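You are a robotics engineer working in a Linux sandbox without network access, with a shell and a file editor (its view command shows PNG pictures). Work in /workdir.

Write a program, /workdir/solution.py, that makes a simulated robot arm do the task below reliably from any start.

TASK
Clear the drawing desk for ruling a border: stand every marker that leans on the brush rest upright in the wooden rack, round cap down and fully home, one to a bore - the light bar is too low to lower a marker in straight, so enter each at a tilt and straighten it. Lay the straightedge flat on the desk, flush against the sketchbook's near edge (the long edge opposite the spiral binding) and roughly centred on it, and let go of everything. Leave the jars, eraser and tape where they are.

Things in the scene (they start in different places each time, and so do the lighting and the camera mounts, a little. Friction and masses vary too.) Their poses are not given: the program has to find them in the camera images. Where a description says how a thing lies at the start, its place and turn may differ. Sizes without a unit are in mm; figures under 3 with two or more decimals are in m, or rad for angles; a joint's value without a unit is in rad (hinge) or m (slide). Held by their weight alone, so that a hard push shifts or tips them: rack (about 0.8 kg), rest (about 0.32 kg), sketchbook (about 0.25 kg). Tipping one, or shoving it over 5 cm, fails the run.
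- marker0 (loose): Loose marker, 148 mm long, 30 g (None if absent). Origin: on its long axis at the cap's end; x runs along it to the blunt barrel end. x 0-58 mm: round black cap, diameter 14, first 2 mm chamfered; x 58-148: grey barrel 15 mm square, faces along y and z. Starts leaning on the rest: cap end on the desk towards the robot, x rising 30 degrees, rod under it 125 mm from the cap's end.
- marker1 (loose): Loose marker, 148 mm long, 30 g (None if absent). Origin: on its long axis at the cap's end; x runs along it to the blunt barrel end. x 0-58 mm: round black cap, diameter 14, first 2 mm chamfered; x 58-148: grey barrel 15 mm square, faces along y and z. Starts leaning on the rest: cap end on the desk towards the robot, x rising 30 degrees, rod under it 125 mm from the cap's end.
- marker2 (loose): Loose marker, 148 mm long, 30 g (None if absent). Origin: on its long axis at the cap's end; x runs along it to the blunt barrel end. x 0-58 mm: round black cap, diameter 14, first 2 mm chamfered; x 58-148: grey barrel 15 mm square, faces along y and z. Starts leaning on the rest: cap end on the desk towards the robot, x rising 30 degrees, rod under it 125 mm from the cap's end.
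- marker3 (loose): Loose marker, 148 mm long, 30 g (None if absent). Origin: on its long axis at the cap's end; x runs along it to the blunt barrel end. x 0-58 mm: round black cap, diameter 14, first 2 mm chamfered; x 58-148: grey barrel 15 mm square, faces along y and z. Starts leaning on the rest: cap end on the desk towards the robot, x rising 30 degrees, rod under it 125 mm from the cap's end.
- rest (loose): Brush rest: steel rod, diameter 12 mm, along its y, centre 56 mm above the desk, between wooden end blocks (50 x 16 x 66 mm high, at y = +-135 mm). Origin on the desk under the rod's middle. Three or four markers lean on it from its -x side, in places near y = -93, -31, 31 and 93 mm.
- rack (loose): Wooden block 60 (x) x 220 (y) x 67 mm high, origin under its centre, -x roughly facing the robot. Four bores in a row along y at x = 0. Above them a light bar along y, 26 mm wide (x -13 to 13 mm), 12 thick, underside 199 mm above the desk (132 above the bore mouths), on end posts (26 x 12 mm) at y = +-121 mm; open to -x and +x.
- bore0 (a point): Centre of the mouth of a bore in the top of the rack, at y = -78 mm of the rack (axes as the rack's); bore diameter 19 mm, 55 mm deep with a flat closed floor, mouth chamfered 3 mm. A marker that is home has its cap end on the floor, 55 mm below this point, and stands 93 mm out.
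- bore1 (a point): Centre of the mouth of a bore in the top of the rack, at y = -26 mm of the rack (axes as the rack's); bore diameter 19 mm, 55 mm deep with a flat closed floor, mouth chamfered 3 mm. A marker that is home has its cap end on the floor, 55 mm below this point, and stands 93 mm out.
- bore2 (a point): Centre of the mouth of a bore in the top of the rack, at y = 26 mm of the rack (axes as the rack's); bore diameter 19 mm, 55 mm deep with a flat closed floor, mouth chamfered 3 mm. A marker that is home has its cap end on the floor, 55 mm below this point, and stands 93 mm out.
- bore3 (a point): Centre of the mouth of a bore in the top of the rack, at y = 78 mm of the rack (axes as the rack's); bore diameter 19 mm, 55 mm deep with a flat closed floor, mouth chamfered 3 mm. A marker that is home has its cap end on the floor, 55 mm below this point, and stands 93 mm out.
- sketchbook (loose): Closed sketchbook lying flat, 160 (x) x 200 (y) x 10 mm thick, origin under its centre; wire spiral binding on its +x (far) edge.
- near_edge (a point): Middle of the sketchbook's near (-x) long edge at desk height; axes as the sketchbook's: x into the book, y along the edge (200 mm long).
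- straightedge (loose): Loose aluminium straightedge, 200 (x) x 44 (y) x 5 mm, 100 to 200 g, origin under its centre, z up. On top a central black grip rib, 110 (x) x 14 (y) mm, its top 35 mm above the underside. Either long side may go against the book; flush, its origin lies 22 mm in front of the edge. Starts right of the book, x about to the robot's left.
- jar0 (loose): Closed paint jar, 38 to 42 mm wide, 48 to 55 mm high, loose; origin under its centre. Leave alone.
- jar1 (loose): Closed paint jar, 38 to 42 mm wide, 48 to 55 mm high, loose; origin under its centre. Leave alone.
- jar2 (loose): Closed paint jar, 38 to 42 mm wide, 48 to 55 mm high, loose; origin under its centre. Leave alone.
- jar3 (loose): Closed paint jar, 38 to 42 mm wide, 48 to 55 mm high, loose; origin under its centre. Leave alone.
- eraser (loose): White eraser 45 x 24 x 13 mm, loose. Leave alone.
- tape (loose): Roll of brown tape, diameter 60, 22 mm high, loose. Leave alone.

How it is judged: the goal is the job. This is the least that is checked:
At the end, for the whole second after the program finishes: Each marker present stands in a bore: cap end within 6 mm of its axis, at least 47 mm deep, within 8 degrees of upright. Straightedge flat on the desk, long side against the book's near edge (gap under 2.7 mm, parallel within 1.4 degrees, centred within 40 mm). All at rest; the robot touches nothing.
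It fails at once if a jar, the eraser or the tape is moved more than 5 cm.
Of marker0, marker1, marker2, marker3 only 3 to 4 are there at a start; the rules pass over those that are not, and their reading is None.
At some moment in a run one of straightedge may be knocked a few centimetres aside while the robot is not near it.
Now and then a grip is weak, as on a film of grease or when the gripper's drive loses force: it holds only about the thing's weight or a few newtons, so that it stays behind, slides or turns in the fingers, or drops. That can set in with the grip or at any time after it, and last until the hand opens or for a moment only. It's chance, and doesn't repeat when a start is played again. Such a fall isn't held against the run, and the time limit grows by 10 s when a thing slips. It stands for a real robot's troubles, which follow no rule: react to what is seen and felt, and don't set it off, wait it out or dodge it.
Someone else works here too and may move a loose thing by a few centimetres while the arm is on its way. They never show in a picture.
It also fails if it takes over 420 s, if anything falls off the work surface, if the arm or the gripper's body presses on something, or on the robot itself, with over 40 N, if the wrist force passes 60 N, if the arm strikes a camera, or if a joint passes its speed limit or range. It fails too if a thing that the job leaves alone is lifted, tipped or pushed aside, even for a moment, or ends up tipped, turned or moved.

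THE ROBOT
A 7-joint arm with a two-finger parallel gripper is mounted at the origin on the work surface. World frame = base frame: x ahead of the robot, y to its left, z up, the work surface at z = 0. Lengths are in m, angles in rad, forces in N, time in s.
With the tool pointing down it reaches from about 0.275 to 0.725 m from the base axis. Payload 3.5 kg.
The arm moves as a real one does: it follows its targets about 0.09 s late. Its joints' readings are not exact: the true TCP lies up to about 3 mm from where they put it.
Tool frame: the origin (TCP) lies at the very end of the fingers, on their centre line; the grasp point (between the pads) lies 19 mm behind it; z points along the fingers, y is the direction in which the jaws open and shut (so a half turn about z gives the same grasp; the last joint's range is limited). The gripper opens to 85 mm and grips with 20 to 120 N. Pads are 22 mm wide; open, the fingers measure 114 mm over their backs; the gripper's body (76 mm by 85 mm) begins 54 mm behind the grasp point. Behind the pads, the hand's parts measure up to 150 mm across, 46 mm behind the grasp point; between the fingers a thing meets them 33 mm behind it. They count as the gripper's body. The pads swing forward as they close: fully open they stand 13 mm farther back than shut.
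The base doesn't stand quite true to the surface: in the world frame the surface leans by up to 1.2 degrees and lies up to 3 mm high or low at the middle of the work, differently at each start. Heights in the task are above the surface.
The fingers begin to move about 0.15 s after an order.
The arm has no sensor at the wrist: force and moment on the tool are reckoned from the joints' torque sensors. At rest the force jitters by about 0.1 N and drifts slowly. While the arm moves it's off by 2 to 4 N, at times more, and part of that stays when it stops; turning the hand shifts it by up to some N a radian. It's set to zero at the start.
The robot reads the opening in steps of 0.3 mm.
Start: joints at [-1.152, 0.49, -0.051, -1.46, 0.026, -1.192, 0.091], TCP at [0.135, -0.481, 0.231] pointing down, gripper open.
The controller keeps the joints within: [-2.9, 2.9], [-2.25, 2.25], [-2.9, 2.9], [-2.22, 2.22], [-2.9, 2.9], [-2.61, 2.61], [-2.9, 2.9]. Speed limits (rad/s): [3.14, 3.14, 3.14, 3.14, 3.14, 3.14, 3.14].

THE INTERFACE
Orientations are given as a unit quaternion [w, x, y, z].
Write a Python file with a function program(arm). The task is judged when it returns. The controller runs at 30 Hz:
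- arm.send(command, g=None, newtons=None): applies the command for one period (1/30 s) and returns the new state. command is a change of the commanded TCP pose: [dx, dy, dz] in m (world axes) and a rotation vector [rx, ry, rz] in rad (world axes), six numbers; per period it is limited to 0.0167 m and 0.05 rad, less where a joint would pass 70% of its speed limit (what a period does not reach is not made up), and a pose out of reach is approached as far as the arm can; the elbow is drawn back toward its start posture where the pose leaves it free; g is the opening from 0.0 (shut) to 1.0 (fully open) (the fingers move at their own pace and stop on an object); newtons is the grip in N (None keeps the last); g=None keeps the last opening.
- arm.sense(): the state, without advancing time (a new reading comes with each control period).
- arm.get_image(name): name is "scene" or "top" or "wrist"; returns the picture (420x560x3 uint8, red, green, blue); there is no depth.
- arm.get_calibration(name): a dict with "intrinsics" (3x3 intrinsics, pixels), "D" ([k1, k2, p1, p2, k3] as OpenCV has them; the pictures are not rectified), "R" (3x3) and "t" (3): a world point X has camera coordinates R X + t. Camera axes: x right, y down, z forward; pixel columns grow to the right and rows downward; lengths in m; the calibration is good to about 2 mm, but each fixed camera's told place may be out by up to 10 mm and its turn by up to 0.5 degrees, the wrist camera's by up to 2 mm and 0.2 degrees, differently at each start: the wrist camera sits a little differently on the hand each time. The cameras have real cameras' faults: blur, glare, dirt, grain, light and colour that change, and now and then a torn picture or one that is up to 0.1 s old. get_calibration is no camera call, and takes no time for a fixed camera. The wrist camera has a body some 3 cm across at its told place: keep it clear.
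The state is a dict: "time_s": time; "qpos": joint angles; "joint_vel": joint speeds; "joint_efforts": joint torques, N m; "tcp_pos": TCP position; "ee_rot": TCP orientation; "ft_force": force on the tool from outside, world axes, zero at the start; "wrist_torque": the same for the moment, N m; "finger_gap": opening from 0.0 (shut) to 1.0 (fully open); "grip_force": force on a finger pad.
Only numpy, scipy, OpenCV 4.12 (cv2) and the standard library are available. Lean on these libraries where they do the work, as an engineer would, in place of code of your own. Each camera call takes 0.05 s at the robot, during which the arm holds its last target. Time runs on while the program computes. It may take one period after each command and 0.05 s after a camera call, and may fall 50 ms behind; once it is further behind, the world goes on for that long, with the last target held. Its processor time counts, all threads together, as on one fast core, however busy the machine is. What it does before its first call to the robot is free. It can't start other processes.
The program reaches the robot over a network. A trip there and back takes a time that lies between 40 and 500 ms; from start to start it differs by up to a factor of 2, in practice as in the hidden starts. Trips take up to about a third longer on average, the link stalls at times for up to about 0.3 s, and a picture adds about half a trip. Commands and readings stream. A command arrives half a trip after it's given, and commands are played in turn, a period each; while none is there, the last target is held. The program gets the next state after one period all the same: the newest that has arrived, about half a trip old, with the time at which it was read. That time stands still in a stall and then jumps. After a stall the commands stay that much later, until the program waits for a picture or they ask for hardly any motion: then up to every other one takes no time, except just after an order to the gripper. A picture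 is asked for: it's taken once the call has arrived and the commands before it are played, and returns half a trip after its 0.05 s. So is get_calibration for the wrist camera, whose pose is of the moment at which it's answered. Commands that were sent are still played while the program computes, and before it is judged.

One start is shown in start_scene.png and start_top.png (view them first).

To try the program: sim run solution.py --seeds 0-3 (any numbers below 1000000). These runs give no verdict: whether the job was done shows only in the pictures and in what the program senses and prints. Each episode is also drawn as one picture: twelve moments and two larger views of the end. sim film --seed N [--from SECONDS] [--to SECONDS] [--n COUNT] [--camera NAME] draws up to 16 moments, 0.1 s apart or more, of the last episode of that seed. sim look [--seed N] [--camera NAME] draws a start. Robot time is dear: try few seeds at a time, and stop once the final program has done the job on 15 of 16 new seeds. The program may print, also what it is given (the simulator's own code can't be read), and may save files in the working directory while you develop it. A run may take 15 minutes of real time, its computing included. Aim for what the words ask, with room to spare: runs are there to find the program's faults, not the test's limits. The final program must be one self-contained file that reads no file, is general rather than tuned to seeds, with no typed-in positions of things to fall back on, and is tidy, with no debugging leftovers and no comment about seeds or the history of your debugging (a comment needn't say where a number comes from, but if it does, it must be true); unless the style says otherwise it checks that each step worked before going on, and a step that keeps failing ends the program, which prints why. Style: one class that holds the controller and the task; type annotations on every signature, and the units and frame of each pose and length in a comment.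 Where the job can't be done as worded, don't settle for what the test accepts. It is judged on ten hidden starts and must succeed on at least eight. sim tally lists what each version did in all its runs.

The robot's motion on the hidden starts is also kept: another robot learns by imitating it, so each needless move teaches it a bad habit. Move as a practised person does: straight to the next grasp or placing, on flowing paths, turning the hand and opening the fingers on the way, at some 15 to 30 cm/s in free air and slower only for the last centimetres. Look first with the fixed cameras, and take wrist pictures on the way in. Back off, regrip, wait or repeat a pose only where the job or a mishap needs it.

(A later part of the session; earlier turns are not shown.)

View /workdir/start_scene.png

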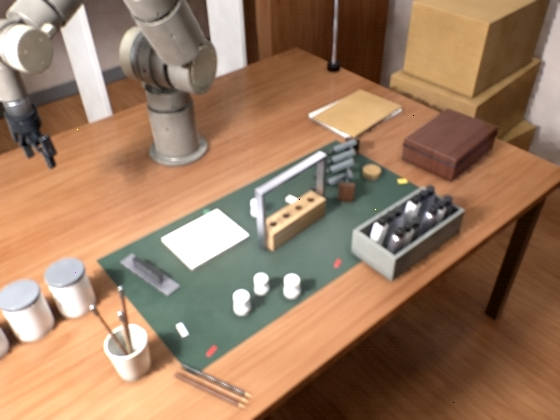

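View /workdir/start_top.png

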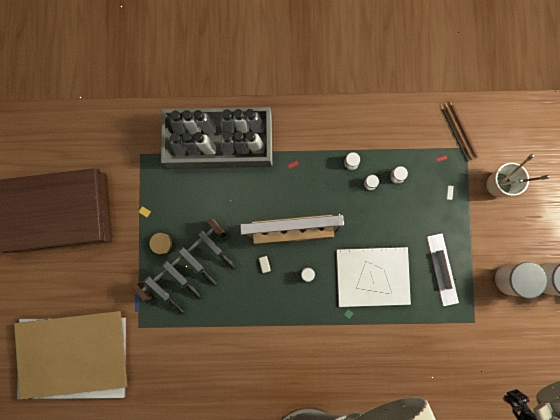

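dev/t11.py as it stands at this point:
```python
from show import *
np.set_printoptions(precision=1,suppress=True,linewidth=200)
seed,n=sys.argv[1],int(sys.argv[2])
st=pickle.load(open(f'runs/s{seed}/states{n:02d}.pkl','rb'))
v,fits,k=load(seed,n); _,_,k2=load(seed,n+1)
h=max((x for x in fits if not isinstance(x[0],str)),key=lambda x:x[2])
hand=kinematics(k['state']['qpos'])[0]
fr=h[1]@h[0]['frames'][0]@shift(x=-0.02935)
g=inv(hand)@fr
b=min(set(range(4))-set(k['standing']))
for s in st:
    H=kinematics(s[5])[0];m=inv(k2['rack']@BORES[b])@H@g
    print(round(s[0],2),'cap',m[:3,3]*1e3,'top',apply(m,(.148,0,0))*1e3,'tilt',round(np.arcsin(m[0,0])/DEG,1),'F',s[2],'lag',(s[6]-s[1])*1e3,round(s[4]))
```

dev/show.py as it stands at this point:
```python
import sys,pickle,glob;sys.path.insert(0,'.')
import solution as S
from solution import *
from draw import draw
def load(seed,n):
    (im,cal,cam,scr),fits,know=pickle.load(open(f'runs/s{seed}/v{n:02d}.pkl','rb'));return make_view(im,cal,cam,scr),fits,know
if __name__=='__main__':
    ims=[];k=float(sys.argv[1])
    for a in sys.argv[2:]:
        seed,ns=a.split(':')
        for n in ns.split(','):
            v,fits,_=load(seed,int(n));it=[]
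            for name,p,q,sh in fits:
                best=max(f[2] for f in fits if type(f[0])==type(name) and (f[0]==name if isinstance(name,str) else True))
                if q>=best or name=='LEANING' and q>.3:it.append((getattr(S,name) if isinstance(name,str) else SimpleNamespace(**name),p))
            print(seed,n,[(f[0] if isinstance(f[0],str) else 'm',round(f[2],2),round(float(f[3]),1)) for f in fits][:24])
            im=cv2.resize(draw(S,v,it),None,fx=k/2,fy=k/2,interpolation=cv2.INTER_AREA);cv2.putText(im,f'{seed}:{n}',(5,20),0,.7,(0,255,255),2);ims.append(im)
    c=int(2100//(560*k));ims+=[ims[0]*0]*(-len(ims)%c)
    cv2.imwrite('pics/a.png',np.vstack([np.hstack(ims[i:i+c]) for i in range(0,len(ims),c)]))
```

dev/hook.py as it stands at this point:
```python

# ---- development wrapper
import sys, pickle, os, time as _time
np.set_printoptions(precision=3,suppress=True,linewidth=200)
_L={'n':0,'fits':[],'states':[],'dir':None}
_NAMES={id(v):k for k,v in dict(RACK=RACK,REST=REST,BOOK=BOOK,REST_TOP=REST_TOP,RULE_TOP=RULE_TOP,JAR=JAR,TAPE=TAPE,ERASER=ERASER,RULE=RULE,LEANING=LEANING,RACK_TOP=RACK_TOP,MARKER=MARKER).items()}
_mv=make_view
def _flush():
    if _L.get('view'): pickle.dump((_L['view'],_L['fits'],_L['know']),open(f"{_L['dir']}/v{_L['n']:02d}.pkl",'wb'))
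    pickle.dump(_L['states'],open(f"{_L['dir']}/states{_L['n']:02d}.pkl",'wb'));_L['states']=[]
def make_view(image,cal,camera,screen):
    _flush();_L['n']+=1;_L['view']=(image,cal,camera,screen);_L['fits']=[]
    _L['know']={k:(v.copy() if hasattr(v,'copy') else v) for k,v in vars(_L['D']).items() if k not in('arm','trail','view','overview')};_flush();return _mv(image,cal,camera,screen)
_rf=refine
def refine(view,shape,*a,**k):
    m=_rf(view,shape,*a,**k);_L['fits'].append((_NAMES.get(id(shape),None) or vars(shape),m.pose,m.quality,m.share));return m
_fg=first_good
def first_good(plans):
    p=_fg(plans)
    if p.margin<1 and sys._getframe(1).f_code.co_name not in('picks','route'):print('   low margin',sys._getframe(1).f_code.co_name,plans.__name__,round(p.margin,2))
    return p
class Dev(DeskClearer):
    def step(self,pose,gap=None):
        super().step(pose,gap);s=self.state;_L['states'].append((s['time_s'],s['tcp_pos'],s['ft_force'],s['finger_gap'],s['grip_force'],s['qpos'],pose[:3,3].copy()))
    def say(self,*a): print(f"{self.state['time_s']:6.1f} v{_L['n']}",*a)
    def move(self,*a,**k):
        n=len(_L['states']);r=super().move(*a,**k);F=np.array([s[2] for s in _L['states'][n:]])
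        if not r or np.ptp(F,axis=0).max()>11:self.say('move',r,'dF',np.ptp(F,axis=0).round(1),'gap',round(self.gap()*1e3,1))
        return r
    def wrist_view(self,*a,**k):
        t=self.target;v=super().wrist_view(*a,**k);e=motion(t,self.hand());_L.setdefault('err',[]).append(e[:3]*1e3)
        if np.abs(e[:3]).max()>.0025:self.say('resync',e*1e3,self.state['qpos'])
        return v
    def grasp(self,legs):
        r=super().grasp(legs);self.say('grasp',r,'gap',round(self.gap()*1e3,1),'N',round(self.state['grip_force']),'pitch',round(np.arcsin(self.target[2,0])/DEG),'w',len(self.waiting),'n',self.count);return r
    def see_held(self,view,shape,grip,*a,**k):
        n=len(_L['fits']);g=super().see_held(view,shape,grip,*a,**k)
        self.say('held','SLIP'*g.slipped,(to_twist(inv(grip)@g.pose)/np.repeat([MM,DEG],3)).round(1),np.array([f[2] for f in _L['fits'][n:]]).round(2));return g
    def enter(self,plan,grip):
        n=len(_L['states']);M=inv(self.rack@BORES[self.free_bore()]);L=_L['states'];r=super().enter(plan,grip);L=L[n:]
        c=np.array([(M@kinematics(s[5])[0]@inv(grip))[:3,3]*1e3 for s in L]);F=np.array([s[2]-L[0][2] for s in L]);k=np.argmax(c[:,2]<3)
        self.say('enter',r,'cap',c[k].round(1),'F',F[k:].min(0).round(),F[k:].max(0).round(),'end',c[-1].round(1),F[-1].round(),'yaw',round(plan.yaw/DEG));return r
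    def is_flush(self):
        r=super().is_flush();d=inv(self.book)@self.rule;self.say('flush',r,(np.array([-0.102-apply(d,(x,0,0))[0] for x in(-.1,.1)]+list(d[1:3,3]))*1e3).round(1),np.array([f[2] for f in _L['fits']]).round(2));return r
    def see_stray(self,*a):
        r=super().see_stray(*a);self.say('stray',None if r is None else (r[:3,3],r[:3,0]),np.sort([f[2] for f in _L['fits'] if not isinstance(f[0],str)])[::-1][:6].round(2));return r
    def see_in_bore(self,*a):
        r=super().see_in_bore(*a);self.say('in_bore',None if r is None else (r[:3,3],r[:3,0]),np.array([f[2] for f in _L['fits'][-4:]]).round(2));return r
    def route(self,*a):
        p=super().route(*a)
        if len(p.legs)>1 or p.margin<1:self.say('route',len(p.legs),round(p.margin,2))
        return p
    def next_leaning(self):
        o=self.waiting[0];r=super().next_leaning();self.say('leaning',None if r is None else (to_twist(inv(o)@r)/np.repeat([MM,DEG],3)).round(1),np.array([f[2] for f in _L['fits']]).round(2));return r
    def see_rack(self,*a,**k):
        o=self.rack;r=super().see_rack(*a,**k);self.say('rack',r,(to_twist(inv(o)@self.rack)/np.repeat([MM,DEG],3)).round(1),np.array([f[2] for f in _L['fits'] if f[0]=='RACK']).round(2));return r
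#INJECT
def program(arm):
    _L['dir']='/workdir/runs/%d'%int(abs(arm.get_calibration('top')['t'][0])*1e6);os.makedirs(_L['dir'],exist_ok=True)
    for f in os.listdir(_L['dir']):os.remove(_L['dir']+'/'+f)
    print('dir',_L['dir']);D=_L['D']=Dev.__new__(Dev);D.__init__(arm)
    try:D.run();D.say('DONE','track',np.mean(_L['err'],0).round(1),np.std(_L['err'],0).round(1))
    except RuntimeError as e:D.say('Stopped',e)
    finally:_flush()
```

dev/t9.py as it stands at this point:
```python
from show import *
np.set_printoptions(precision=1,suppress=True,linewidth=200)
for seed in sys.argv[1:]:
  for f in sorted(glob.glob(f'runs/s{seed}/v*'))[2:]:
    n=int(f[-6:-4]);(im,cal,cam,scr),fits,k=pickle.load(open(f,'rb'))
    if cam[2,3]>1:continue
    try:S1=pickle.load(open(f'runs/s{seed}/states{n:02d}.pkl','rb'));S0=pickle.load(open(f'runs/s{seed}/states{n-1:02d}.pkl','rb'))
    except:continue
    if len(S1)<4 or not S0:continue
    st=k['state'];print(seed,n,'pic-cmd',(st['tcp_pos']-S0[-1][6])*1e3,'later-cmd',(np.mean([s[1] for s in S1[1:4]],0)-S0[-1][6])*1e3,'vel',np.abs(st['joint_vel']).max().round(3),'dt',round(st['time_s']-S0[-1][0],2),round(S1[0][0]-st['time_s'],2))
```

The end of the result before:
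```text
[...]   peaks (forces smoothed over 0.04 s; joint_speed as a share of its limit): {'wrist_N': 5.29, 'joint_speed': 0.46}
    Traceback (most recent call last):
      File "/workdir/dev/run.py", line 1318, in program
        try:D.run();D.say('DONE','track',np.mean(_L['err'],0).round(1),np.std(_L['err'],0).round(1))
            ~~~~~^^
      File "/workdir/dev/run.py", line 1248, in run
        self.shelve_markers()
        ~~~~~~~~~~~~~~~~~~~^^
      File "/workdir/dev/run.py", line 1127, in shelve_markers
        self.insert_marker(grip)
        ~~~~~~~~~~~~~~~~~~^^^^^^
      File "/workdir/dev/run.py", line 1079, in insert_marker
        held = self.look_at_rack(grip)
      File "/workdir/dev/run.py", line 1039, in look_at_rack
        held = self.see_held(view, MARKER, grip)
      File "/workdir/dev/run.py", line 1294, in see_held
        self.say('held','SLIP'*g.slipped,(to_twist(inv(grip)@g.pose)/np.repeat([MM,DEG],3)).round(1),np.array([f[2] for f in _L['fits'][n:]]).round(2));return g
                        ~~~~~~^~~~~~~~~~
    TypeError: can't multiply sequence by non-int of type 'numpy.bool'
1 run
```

```bash
cd /workdir && export OMP_NUM_THREADS=1 OPENBLAS_NUM_THREADS=1; sed -i "s/'SLIP'\*g.slipped/'SLIP'*bool(g.slipped)/" dev/hook.py; python3 dev/t11.py 7 4 | sed -n '12,56p'; python3 dev/show.py 1.85 7:4,5 8:18,21
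```

View /workdir/pics/a.png

```text
13.03 cap [-66.9   1.9  22.2] top [-54.    2.3 169.7] tilt 5.0 F [-2.7  2.2 -0.2] lag [18.3 -0.1  0.6] 26
13.07 cap [-66.1   2.1  22.6] top [-53.7   2.7 170.1] tilt 4.8 F [-2.6  1.6 -0.3] lag [21.4 -0.5  0.4] 26
13.12 cap [-64.4   2.5  23.1] top [-53.    3.1 170.7] tilt 4.4 F [-3.4  1.   0.5] lag [24.  -0.9 -0.2] 26
13.15 cap [-62.4   2.6  23.6] top [-52.3   3.1 171.3] tilt 3.9 F [-3.4  1.2 -0.7] lag [26.2 -1.1 -0.8] 26
13.18 cap [-60.5   2.6  24. ] top [-51.7   3.1 171.7] tilt 3.4 F [-2.4  0.5 -0. ] lag [28.2 -1.1 -1.2] 26
13.21 cap [-57.4   2.5  24.3] top [-50.7   3.  172.2] tilt 2.6 F [-3.5  0.4 -1. ] lag [29.1 -1.2 -2. ] 26
13.24 cap [-53.5   2.5  24.5] top [-49.5   3.  172.5] tilt 1.6 F [-3.2  1.1 -0.9] lag [29.1 -1.2 -2.7] 26
13.28 cap [-49.1   2.5  24.5] top [-48.1   2.9 172.5] tilt 0.4 F [-4.  -0.3  0.2] lag [28.3 -1.4 -3.5] 26
13.32 cap [-43.1   2.5  24.1] top [-46.2   2.9 172.1] tilt -1.2 F [-3.6 -0.1 -1.2] lag [25.9 -1.5 -4.1] 26
13.35 cap [-38.    2.5  23.5] top [-44.7   2.8 171.4] tilt -2.6 F [-3.5  1.2 -0.2] lag [23.6 -1.6 -4.7] 26
13.37 cap [-35.4   2.5  23.2] top [-43.9   2.7 170.9] tilt -3.3 F [-3.1  0.8 -1.1] lag [22.5 -1.6 -5.5] 26
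13.42 cap [-27.7   2.4  21.9] top [-41.6   2.5 169.2] tilt -5.4 F [-1.7  0.8 -0.4] lag [17.9 -1.7 -5.7] 26
13.45 cap [-23.5   2.1  20.5] top [-40.6   2.3 167.5] tilt -6.7 F [-3.4  0.9  0.2] lag [15.4 -1.6 -5.7] 26
13.47 cap [-20.5   1.9  19.4] top [-39.9   2.  166.1] tilt -7.5 F [-3.4  1.  -1.5] lag [13.7 -1.4 -5.9] 26
13.5 cap [-17.4   1.7  18.4] top [-39.    1.7 164.8] tilt -8.4 F [-3.8  0.2 -0.7] lag [11.8 -1.2 -6.3] 26
13.52 cap [-15.4   1.5  17.8] top [-38.4   1.6 164. ] tilt -8.9 F [-3.8  0.2 -1.3] lag [10.5 -1.1 -7. ] 26
13.58 cap [-8.6  1.2 15.7] top [-36.1   1.2 161.1] tilt -10.7 F [-3.1 -0.2 -1.3] lag [ 6.1 -0.9 -6.1] 26
13.62 cap [-6.1  1.1 14.6] top [-35.2   1.  159.7] tilt -11.3 F [-2.9  1.3 -1.3] lag [ 4.4 -0.9 -6.3] 26
13.65 cap [-4.4  1.  13.5] top [-34.6   0.9 158.4] tilt -11.8 F [-3.8  0.4 -0.8] lag [ 3.3 -0.8 -6.6] 26
13.66 cap [-4.   0.9 13.3] top [-34.4   0.9 158.1] tilt -11.9 F [-3.2  0.8 -1.2] lag [ 3.1 -0.8 -7.8] 26
13.69 cap [-3.   0.8 12.4] top [-34.    0.8 157.1] tilt -12.1 F [-3.8  0.4 -1.8] lag [ 2.5 -0.7 -8.3] 26
13.74 cap [-2.1  0.6 11.2] top [-33.7   0.6 155.8] tilt -12.3 F [-3.8  0.2 -1.9] lag [ 2.  -0.5 -8.7] 26
13.76 cap [-1.9  0.5 11. ] top [-33.6   0.5 155.6] tilt -12.4 F [-3.6  0.3 -1.7] lag [  2.   -0.4 -10.1] 26
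13.79 cap [-1.4  0.3 10.8] top [-33.3   0.4 155.3] tilt -12.4 F [-3.5  0.7 -0.8] lag [  1.8  -0.2 -11.6] 26
13.84 cap [-0.7  0.2 10.5] top [-32.9   0.3 154.9] tilt -12.6 F [-3.5  0.7 -0.3] lag [  1.6  -0.2 -13. ] 26
13.85 cap [-0.6  0.2 10.3] top [-32.9   0.3 154.8] tilt -12.6 F [-3.1  0.6 -0.5] lag [  1.8  -0.2 -14.8] 26
13.88 cap [-0.3  0.3  9.7] top [-32.6   0.4 154.2] tilt -12.6 F [-3.6  0.6 -0.6] lag [  1.8  -0.2 -16.1] 26
13.95 cap [0.1 0.4 7.6] top [-32.3   0.5 152. ] tilt -12.6 F [-3.5  0.2 -1.6] lag [  1.9  -0.3 -15.8] 26
13.95 cap [0.1 0.4 7.6] top [-32.3   0.5 152. ] tilt -12.6 F [-3.5  0.2 -1.6] lag [  2.3  -0.3 -17.7] 26
13.97 cap [0.1 0.5 6.6] top [-32.1   0.5 151. ] tilt -12.6 F [-2.4  1.1 -1.6] lag [  2.8  -0.3 -18.4] 26
14.03 cap [0.7 0.3 5.4] top [-31.7   0.3 149.8] tilt -12.7 F [-7.   1.8  8.4] lag [  2.8  -0.2 -18.9] 27
14.07 cap [1.7 0.2 5.3] top [-31.1   0.1 149.6] tilt -12.8 F [-8.6  2.1 14. ] lag [  2.7   0.1 -20.2] 27
14.11 cap [2.8 0.1 4.9] top [-30.3   0.  149.2] tilt -12.9 F [-9.8  1.9 19.6] lag [  2.4   0.1 -21.3] 28
14.14 cap [ 3.7 -0.   4.5] top [-29.6  -0.1 148.7] tilt -13.0 F [-10.3   1.1  22.8] lag [  1.6   0.2 -20.9] 28
14.16 cap [ 4.2 -0.   4.3] top [-29.2  -0.1 148.5] tilt -13.0 F [-12.6   1.2  24.9] lag [  1.2   0.2 -20.7] 28
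14.19 cap [ 5.  -0.1  3.8] top [-28.5  -0.2 148. ] tilt -13.1 F [-15.5   1.6  28.5] lag [  0.4   0.2 -20.1] 28
14.23 cap [ 5.8 -0.2  2.7] top [-27.5  -0.2 146.9] tilt -13.0 F [-15.3   2.1  31.2] lag [ -0.7   0.2 -18.7] 29
14.28 cap [ 6.4 -0.3  0.5] top [-26.2  -0.4 144.8] tilt -12.7 F [-15.9   4.3  34.1] lag [ -1.9   0.3 -16. ] 29
14.32 cap [ 6.7 -0.4 -1.2] top [-25.3  -0.5 143.3] tilt -12.5 F [-13.8   3.8  33.8] lag [ -2.8   0.4 -13.4] 29
14.35 cap [ 6.8 -0.4 -3.2] top [-24.3  -0.4 141.5] tilt -12.1 F [-15.9   3.3  34.9] lag [ -3.8   0.3 -10.1] 29
14.38 cap [ 6.7 -0.3 -5. ] top [-23.5  -0.4 139.9] tilt -11.8 F [-14.3   1.8  32.7] lag [-4.7  0.2 -6.4] 29
14.41 cap [ 6.6 -0.3 -7.1] top [-22.6  -0.4 138. ] tilt -11.4 F [-13.5   2.7  31.6] lag [-5.7  0.1 -1.9] 28
14.44 cap [ 6.6 -0.3 -8. ] top [-22.1  -0.3 137.2] tilt -11.2 F [-13.6   1.6  31.7] lag [-6.6  0.1  2. ] 28
14.47 cap [ 6.8 -0.3 -7.9] top [-21.8  -0.3 137.3] tilt -11.2 F [-13.    1.5  30.9] lag [-7.4  0.   5.4] 28
14.52 cap [ 6.8 -0.3 -8. ] top [-21.9  -0.3 137.3] tilt -11.1 F [-14.8   2.2  32.5] lag [-7.8 -0.   9.1] 28
7 4 [('m', 0.65, 0.6), ('m', 0.64, 0.6), ('RACK', 0.56, 0.6), ('RACK', 0.49, 0.6), ('RACK', 0.55, 0.6)]
7 5 [('m', 0.23, 0.6), ('m', 0.48, 0.6), ('m', 0.58, 0.7), ('m', 0.53, 0.7), ('m', 0.59, 0.7), ('m', 0.53, 0.7), ('m', 0.29, 0.7)]
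8 18 [('RULE', 0.83, 1.0), ('RULE', 0.58, 1.0), ('RULE', 0.45, 0.9), ('BOOK', 0.83, 0.7), ('BOOK', 0.68, 0.9), ('BOOK', 0.87, 0.4)]
8 21 [('RULE', 0.85, 0.9), ('RULE', 0.55, 0.9), ('RULE', 0.59, 0.9), ('BOOK', 0.89, 0.4), ('BOOK', 0.59, 0.8), ('BOOK', 0.97, 0.4)]
```

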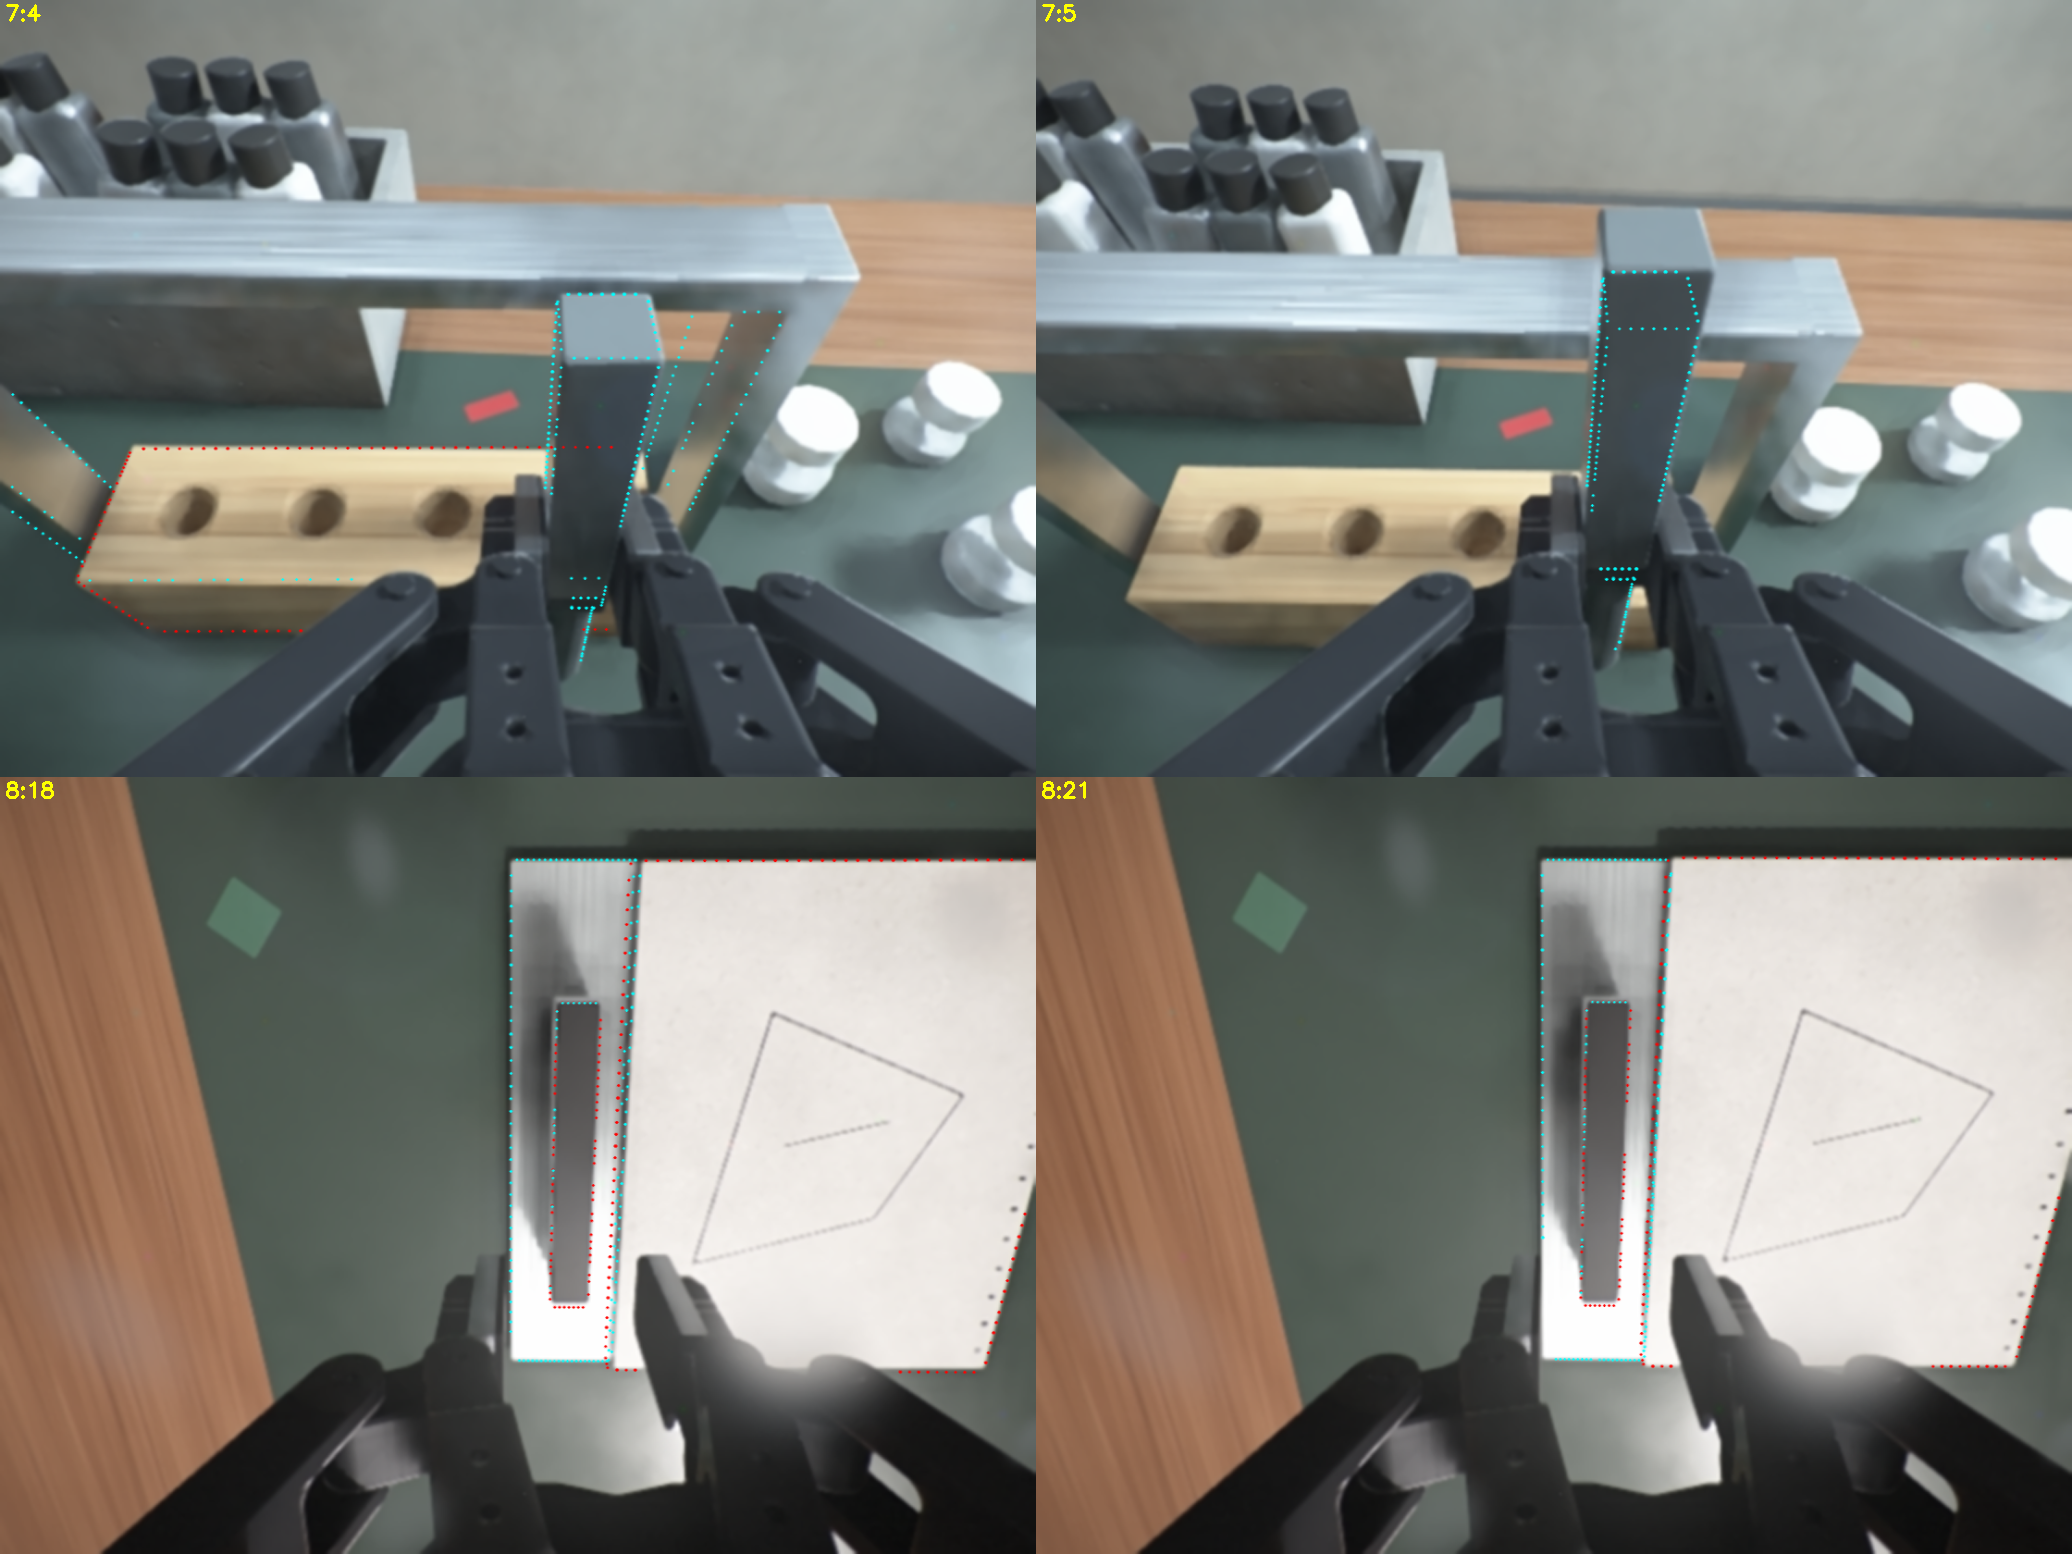

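```bash
cd /workdir && export OMP_NUM_THREADS=1 OPENBLAS_NUM_THREADS=1; cat > dev/t16.py <<'E'
from show import *
import time
np.set_printoptions(precision=1,suppress=True,linewidth=200)
T=lambda p:to_twist(p)/np.repeat([MM,DEG],3)
R2=make_shape([block((-30, 30), (-110, 110), (0, 67), WARM), block((-12.7, 12.7), (-127, 127), (199.3, 210.7)),
                   block((-13, 13), (115, 127), (0, 199)), block((-13, 13), (-127, -115), (0, 199))])
def loc(view,shape,near,screen,hs=(-8,-4,0,4,8)):
    turns=np.arange(-12,12.1,2.5)*DEG
    rough=search(view,shape,[near@turn('z',a) for a in turns],grid(.065,.004)@near[:3,:3].T,.004,2,screen)
    out=[]
    for pose in rough[:1]:
        ray=unit(view.eye-apply(pose,(0,0,.067)));ray/=ray[2]
        for h in hs:
            p=shift(*ray*h*MM)@pose
            f=search(view,shape,[p@turn('z',a*DEG) for a in range(-3,4)],grid(.007,.0015)@near[:3,:3].T,.0015,1,screen)[0]
            out.append(refine(view,shape,f,ON_DESK,screen,(5,4,3,2,2)))
    return out
if __name__=='__main__':
 for seed in sys.argv[1:]:
  for f in sorted(glob.glob(f'runs/s{seed}/v*'))[1:]:
    n=int(f[-6:-4]);v,fits,k=load(seed,n)
    D=DeskClearer.__new__(DeskClearer);vars(D).update(k);t=time.process_time()
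    r=[x for x in fits if x[0]=='RACK'];h=[x for x in fits if not isinstance(x[0],str)]
    if len(r)>1 and h:
        screen=join([boxes_of(SimpleNamespace(**h[0][0]),h[0][1])]+[boxes_of(MARKER,D.rack@p) for p in D.standing.values()])
        b=max(r,key=lambda x:x[2]);o=[seed,n,round(b[2],2),T(inv(D.on_desk(b[1]))@b[1])[2:5]]
        for sh in RACK,R2:
            ms=loc(v,sh,D.on_desk(D.rack),screen);m=best_of(ms);o+=['|',(np.array([m.quality for m in ms])*100).astype(int),T(inv(b[1])@m.pose)]
        print(*o)
E
python3 dev/t16.py 7 3 4 5 8 2 9 10 11 12
```

```text
7 4 0.56 [-2.   0.1  0.1] | [57 54 55 73 73] [-4.6 -6.1  8.6  0.1 -0.9 -0.8] | [39 41 57 59 49] [-4.  -5.4  7.5  0.4 -1.  -0.7]
3 4 0.8 [ 4.1  0.2 -0.8] | [68 76 82 84 83] [-0.3  0.1  0.7 -0.2 -0.1 -0.1] | [43 70 70 70 70] [ 1.  -1.  -2.4  0.2  0.3  0.1]
3 6 0.84 [ 3.1 -0.  -0.9] | [69 69 84 85 85] [-0.2 -0.2  0.3 -0.1  0.  -0. ] | [43 59 67 70 24] [ 0.2  0.3 -0.5  0.3  0.1  0.2]
3 8 0.84 [ 1.1  0.2 -0.7] | [65 73 83 83 83] [-0.6 -0.5  0.8 -0.3  0.1 -0.2] | [54 56 63 63 24] [-0.4 -0.2  0.1  0.2  0.3  0.1]
3 10 0.85 [ 0.8  0.  -0.6] | [67 84 84 84 84] [-0.3 -0.3  0.5 -0.2  0.  -0.1] | [46 56 67 64 25] [-0.2 -0.1  0.1  0.2  0.3  0.1]
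3 13 0.66 [-0.5  0.1  0.2] | [56 65 64 65 66] [-0.4  0.   0.4  0.4  0.2  0.4] | [42 47 58 23 28] [ 0.2 -0.1 -0.6 -0.1 -0.1 -0. ]
3 16 0.66 [ 2.2  0.3 -0.1] | [45 65 65 66 44] [ 0.1 -0.   0.   0.  -0.   0. ] | [43 52 55 59 25] [ 0.7 -0.1 -1.7 -1.   0.4 -0.5]
4 4 0.69 [ 1.6 -0.3  0. ] | [56 68 68 68 50] [ 0.1  0.  -0.1  0.  -0.   0. ] | [53 50 64 65 38] [-0.2  0.   0.1 -0.1  0.3  0. ]
4 7 0.59 [ 2.3 -0.2  0.5] | [44 58 59 59 58] [-0. -0. -0. -0. -0. -0.] | [45 55 51 52 33] [ 6.1  6.2 -4.6  0.1 -0.2  0.3]
4 10 0.59 [1.7 0.1 0.4] | [53 57 59 59 39] [-0.1  0.1  0.1 -0.1 -0.1  0. ] | [39 46 53 55 25] [ 0.5  0.  -1.1 -0.4  0.1 -0.4]
5 4 0.6 [ 1.7 -0.   0.1] | [63 62 60 80 79] [-1.5 -2.1  3.2  0.4 -0.5 -0.3] | [34 40 58 66 66] [-1.1 -1.7  2.4  0.8 -0.5 -0.2]
5 7 0.65 [ 3.5  0.4 -0.2] | [57 57 65 64 64] [ 0. -0. -0. -0.  0. -0.] | [40 42 57 58 24] [ 0.3  0.4 -0.5  0.2 -0.2 -0.1]
5 10 0.6 [1.3 0.8 0.1] | [51 59 59 59 59] [-0.   0.   0.1  0.  -0.   0. ] | [47 54 54 51 34] [ 0.6  0.1 -1.1 -0.2 -0.1 -0.2]
5 13 0.67 [1.2 0.8 0. ] | [63 66 66 66 66] [-0.1  0.   0.2  0.  -0.   0. ] | [54 69 66 66 40] [ 1.7  0.3 -4.2 -0.2  1.  -0.1]
8 4 0.84 [ 1.8  0.  -0.4] | [51 66 84 84 83] [-0.2 -0.1  0.2 -0.1  0.1 -0. ] | [30 62 63 62 62] [-0.7 -0.3  0.1  0.4  0.8  0.2]
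8 7 0.63 [2.8 0.1 0. ] | [62 62 62 61 62] [ 0.  0. -0.  0.  0.  0.] | [44 44 52 53 32] [-0.4  0.4 -0.8  0.1  0.4 -0.4]
8 10 0.64 [1.8 0.  0.3] | [42 63 64 64 64] [-0.1  0.   0.1  0.   0.   0. ] | [29 57 60 57 30] [ 0.6  0.1 -0.7 -0.  -0.2 -0. ]
8 13 0.69 [1.3 0.3 0.1] | [55 63 69 68 68] [ 0.  0. -0. -0.  0. -0.] | [52 62 62 61 61] [ 0.6  0.  -2.4 -0.3  0.7 -0.5]
2 4 0.66 [ 1.1  0.4 -0.8] | [45 66 66 72 72] [-0.1 -0.1  0.2 -0.   0.   0. ] | [39 50 51 48 33] [ 0.  -0.3 -1.1  0.3  0.6  0.5]
2 7 0.63 [ 1.3  0.2 -0.2] | [47 63 63 62 62] [-0.  0. -0.  0.  0.  0.] | [28 48 56 49 25] [ 0.2  0.  -0.1  0.2 -0.3  0. ]
2 10 0.61 [1.8 0.2 0.1] | [48 59 60 60 61] [-0.1  0.   0.2  0.2 -0.1  0.1] | [41 57 51 30 33] [ 2.   2.2 -3.8 -0.2  0.3 -0.3]
2 13 0.66 [0.8 0.4 0.2] | [64 65 65 65 65] [-0.3  0.1  0.5  0.1 -0.1  0.1] | [36 64 61 59 58] [ 1.4  0.3 -2.9 -0.1  0.5 -0.1]
9 4 0.77 [ 1.8 -0.3  0.1] | [75 76 76 77 77] [-0.2 -0.3  0.4 -0.1  0.  -0. ] | [40 44 58 58 32] [-0.1 -0.2  0.2 -0.   0.  -0. ]
9 7 0.67 [ 3.1 -0.2  0.2] | [53 54 66 66 65] [-0.1  0.   0.1  0.   0.   0. ] | [34 37 55 51 29] [ 1.5 -3.7 -2.6  0.7  0.6  0.7]
9 10 0.58 [-0.3 -0.   0.4] | [53 58 58 58 37] [ 0.1 -0.  -0.1 -0.  -0.  -0. ] | [40 44 49 45 30] [ 0.1 -0.3 -0.7 -0.5  0.5 -0.1]
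9 12 0.58 [1.3 0.1 0.2] | [45 58 57 58 39] [ 0.1 -0.1 -0.2 -0.1 -0.  -0. ] | [40 45 53 51 46] [ 0.3 -0.1 -0.3 -0.1 -0.2 -0. ]
10 4 0.75 [ 3.2  0.1 -0.2] | [60 56 77 77 76] [-0.1 -0.1  0.1 -0.   0.1 -0. ] | [28 42 54 59 24] [-0.1  0.1 -0.2 -0.1  0.2 -0.2]
10 7 0.69 [1.4 0.2 0.4] | [51 68 68 68 67] [ 0.  0. -0.  0.  0.  0.] | [38 49 50 56 35] [ 0.  -0.  -0.2 -0.2 -0.1 -0.4]
10 10 0.45 [ 0.3 -0.   1. ] | [38 63 62 63 62] [-1.6 -0.1  0.6  0.2 -0.4 -1.1] | [45 51 56 56 23] [-0.9  0.2 -0.4  0.1 -0.5 -1.2]
11 6 0.84 [ 2.   0.3 -0.6] | [70 69 84 84 84] [-0.1 -0.   0.1  0.   0.1  0. ] | [59 58 74 65 52] [-0.1 -0.4  0.6 -0.4 -0.2 -0.2]
11 9 0.37 [-0.6 -0.2 -0.1] | [54 54 66 67 66] [-5.8 -0.6  1.3 -0.2  0.  -2.7] | [52 56 54 53 25] [-0.4 -6.1 -3.2  0.  -0.1 -2.5]
11 10 0.7 [ 1.8 -0.4 -0.3] | [48 70 70 68 67] [ 0.4  0.2 -0.3  0.1 -0.2  0.1] | [39 52 56 62 32] [ 0.2  0.2 -0.4 -0.1 -0.2 -0.3]
11 13 0.61 [ 0.5 -0.2 -0.3] | [45 60 61 61 61] [-0.   0.   0.1  0.  -0.   0. ] | [47 52 54 52 22] [ 0.1  0.9 -2.7 -0.7  1.  -0.8]
12 4 0.73 [ 4.9 -0.4 -0.7] | [56 57 73 73 73] [-0.2 -0.2  0.3 -0.1  0.  -0.1] | [35 53 54 61 29] [ 0.5 -1.1 -2.7  0.5  0.8  0.9]
12 7 0.66 [ 2.9 -0.1 -0.2] | [50 65 64 64 64] [ 0.   0.  -0.1 -0.  -0.1 -0. ] | [36 54 55 53 32] [ 2.5  5.3 -4.7 -0.4  0.8 -0.3]
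12 10 0.61 [ 2.6  0.2 -0.2] | [48 60 61 61 61] [-0.1  0.   0.1  0.   0.   0. ] | [41 50 57 55 27] [ 1.1  1.5 -2.8 -0.6  0.7 -0.4]
12 13 0.72 [0.7 0.1 0.2] | [71 71 72 72 71] [-0.2  0.   0.5  0.1 -0.1  0.1] | [45 64 61 56 47] [ 1.4  0.3 -2.8 -0.2  0.5 -0. ]
```

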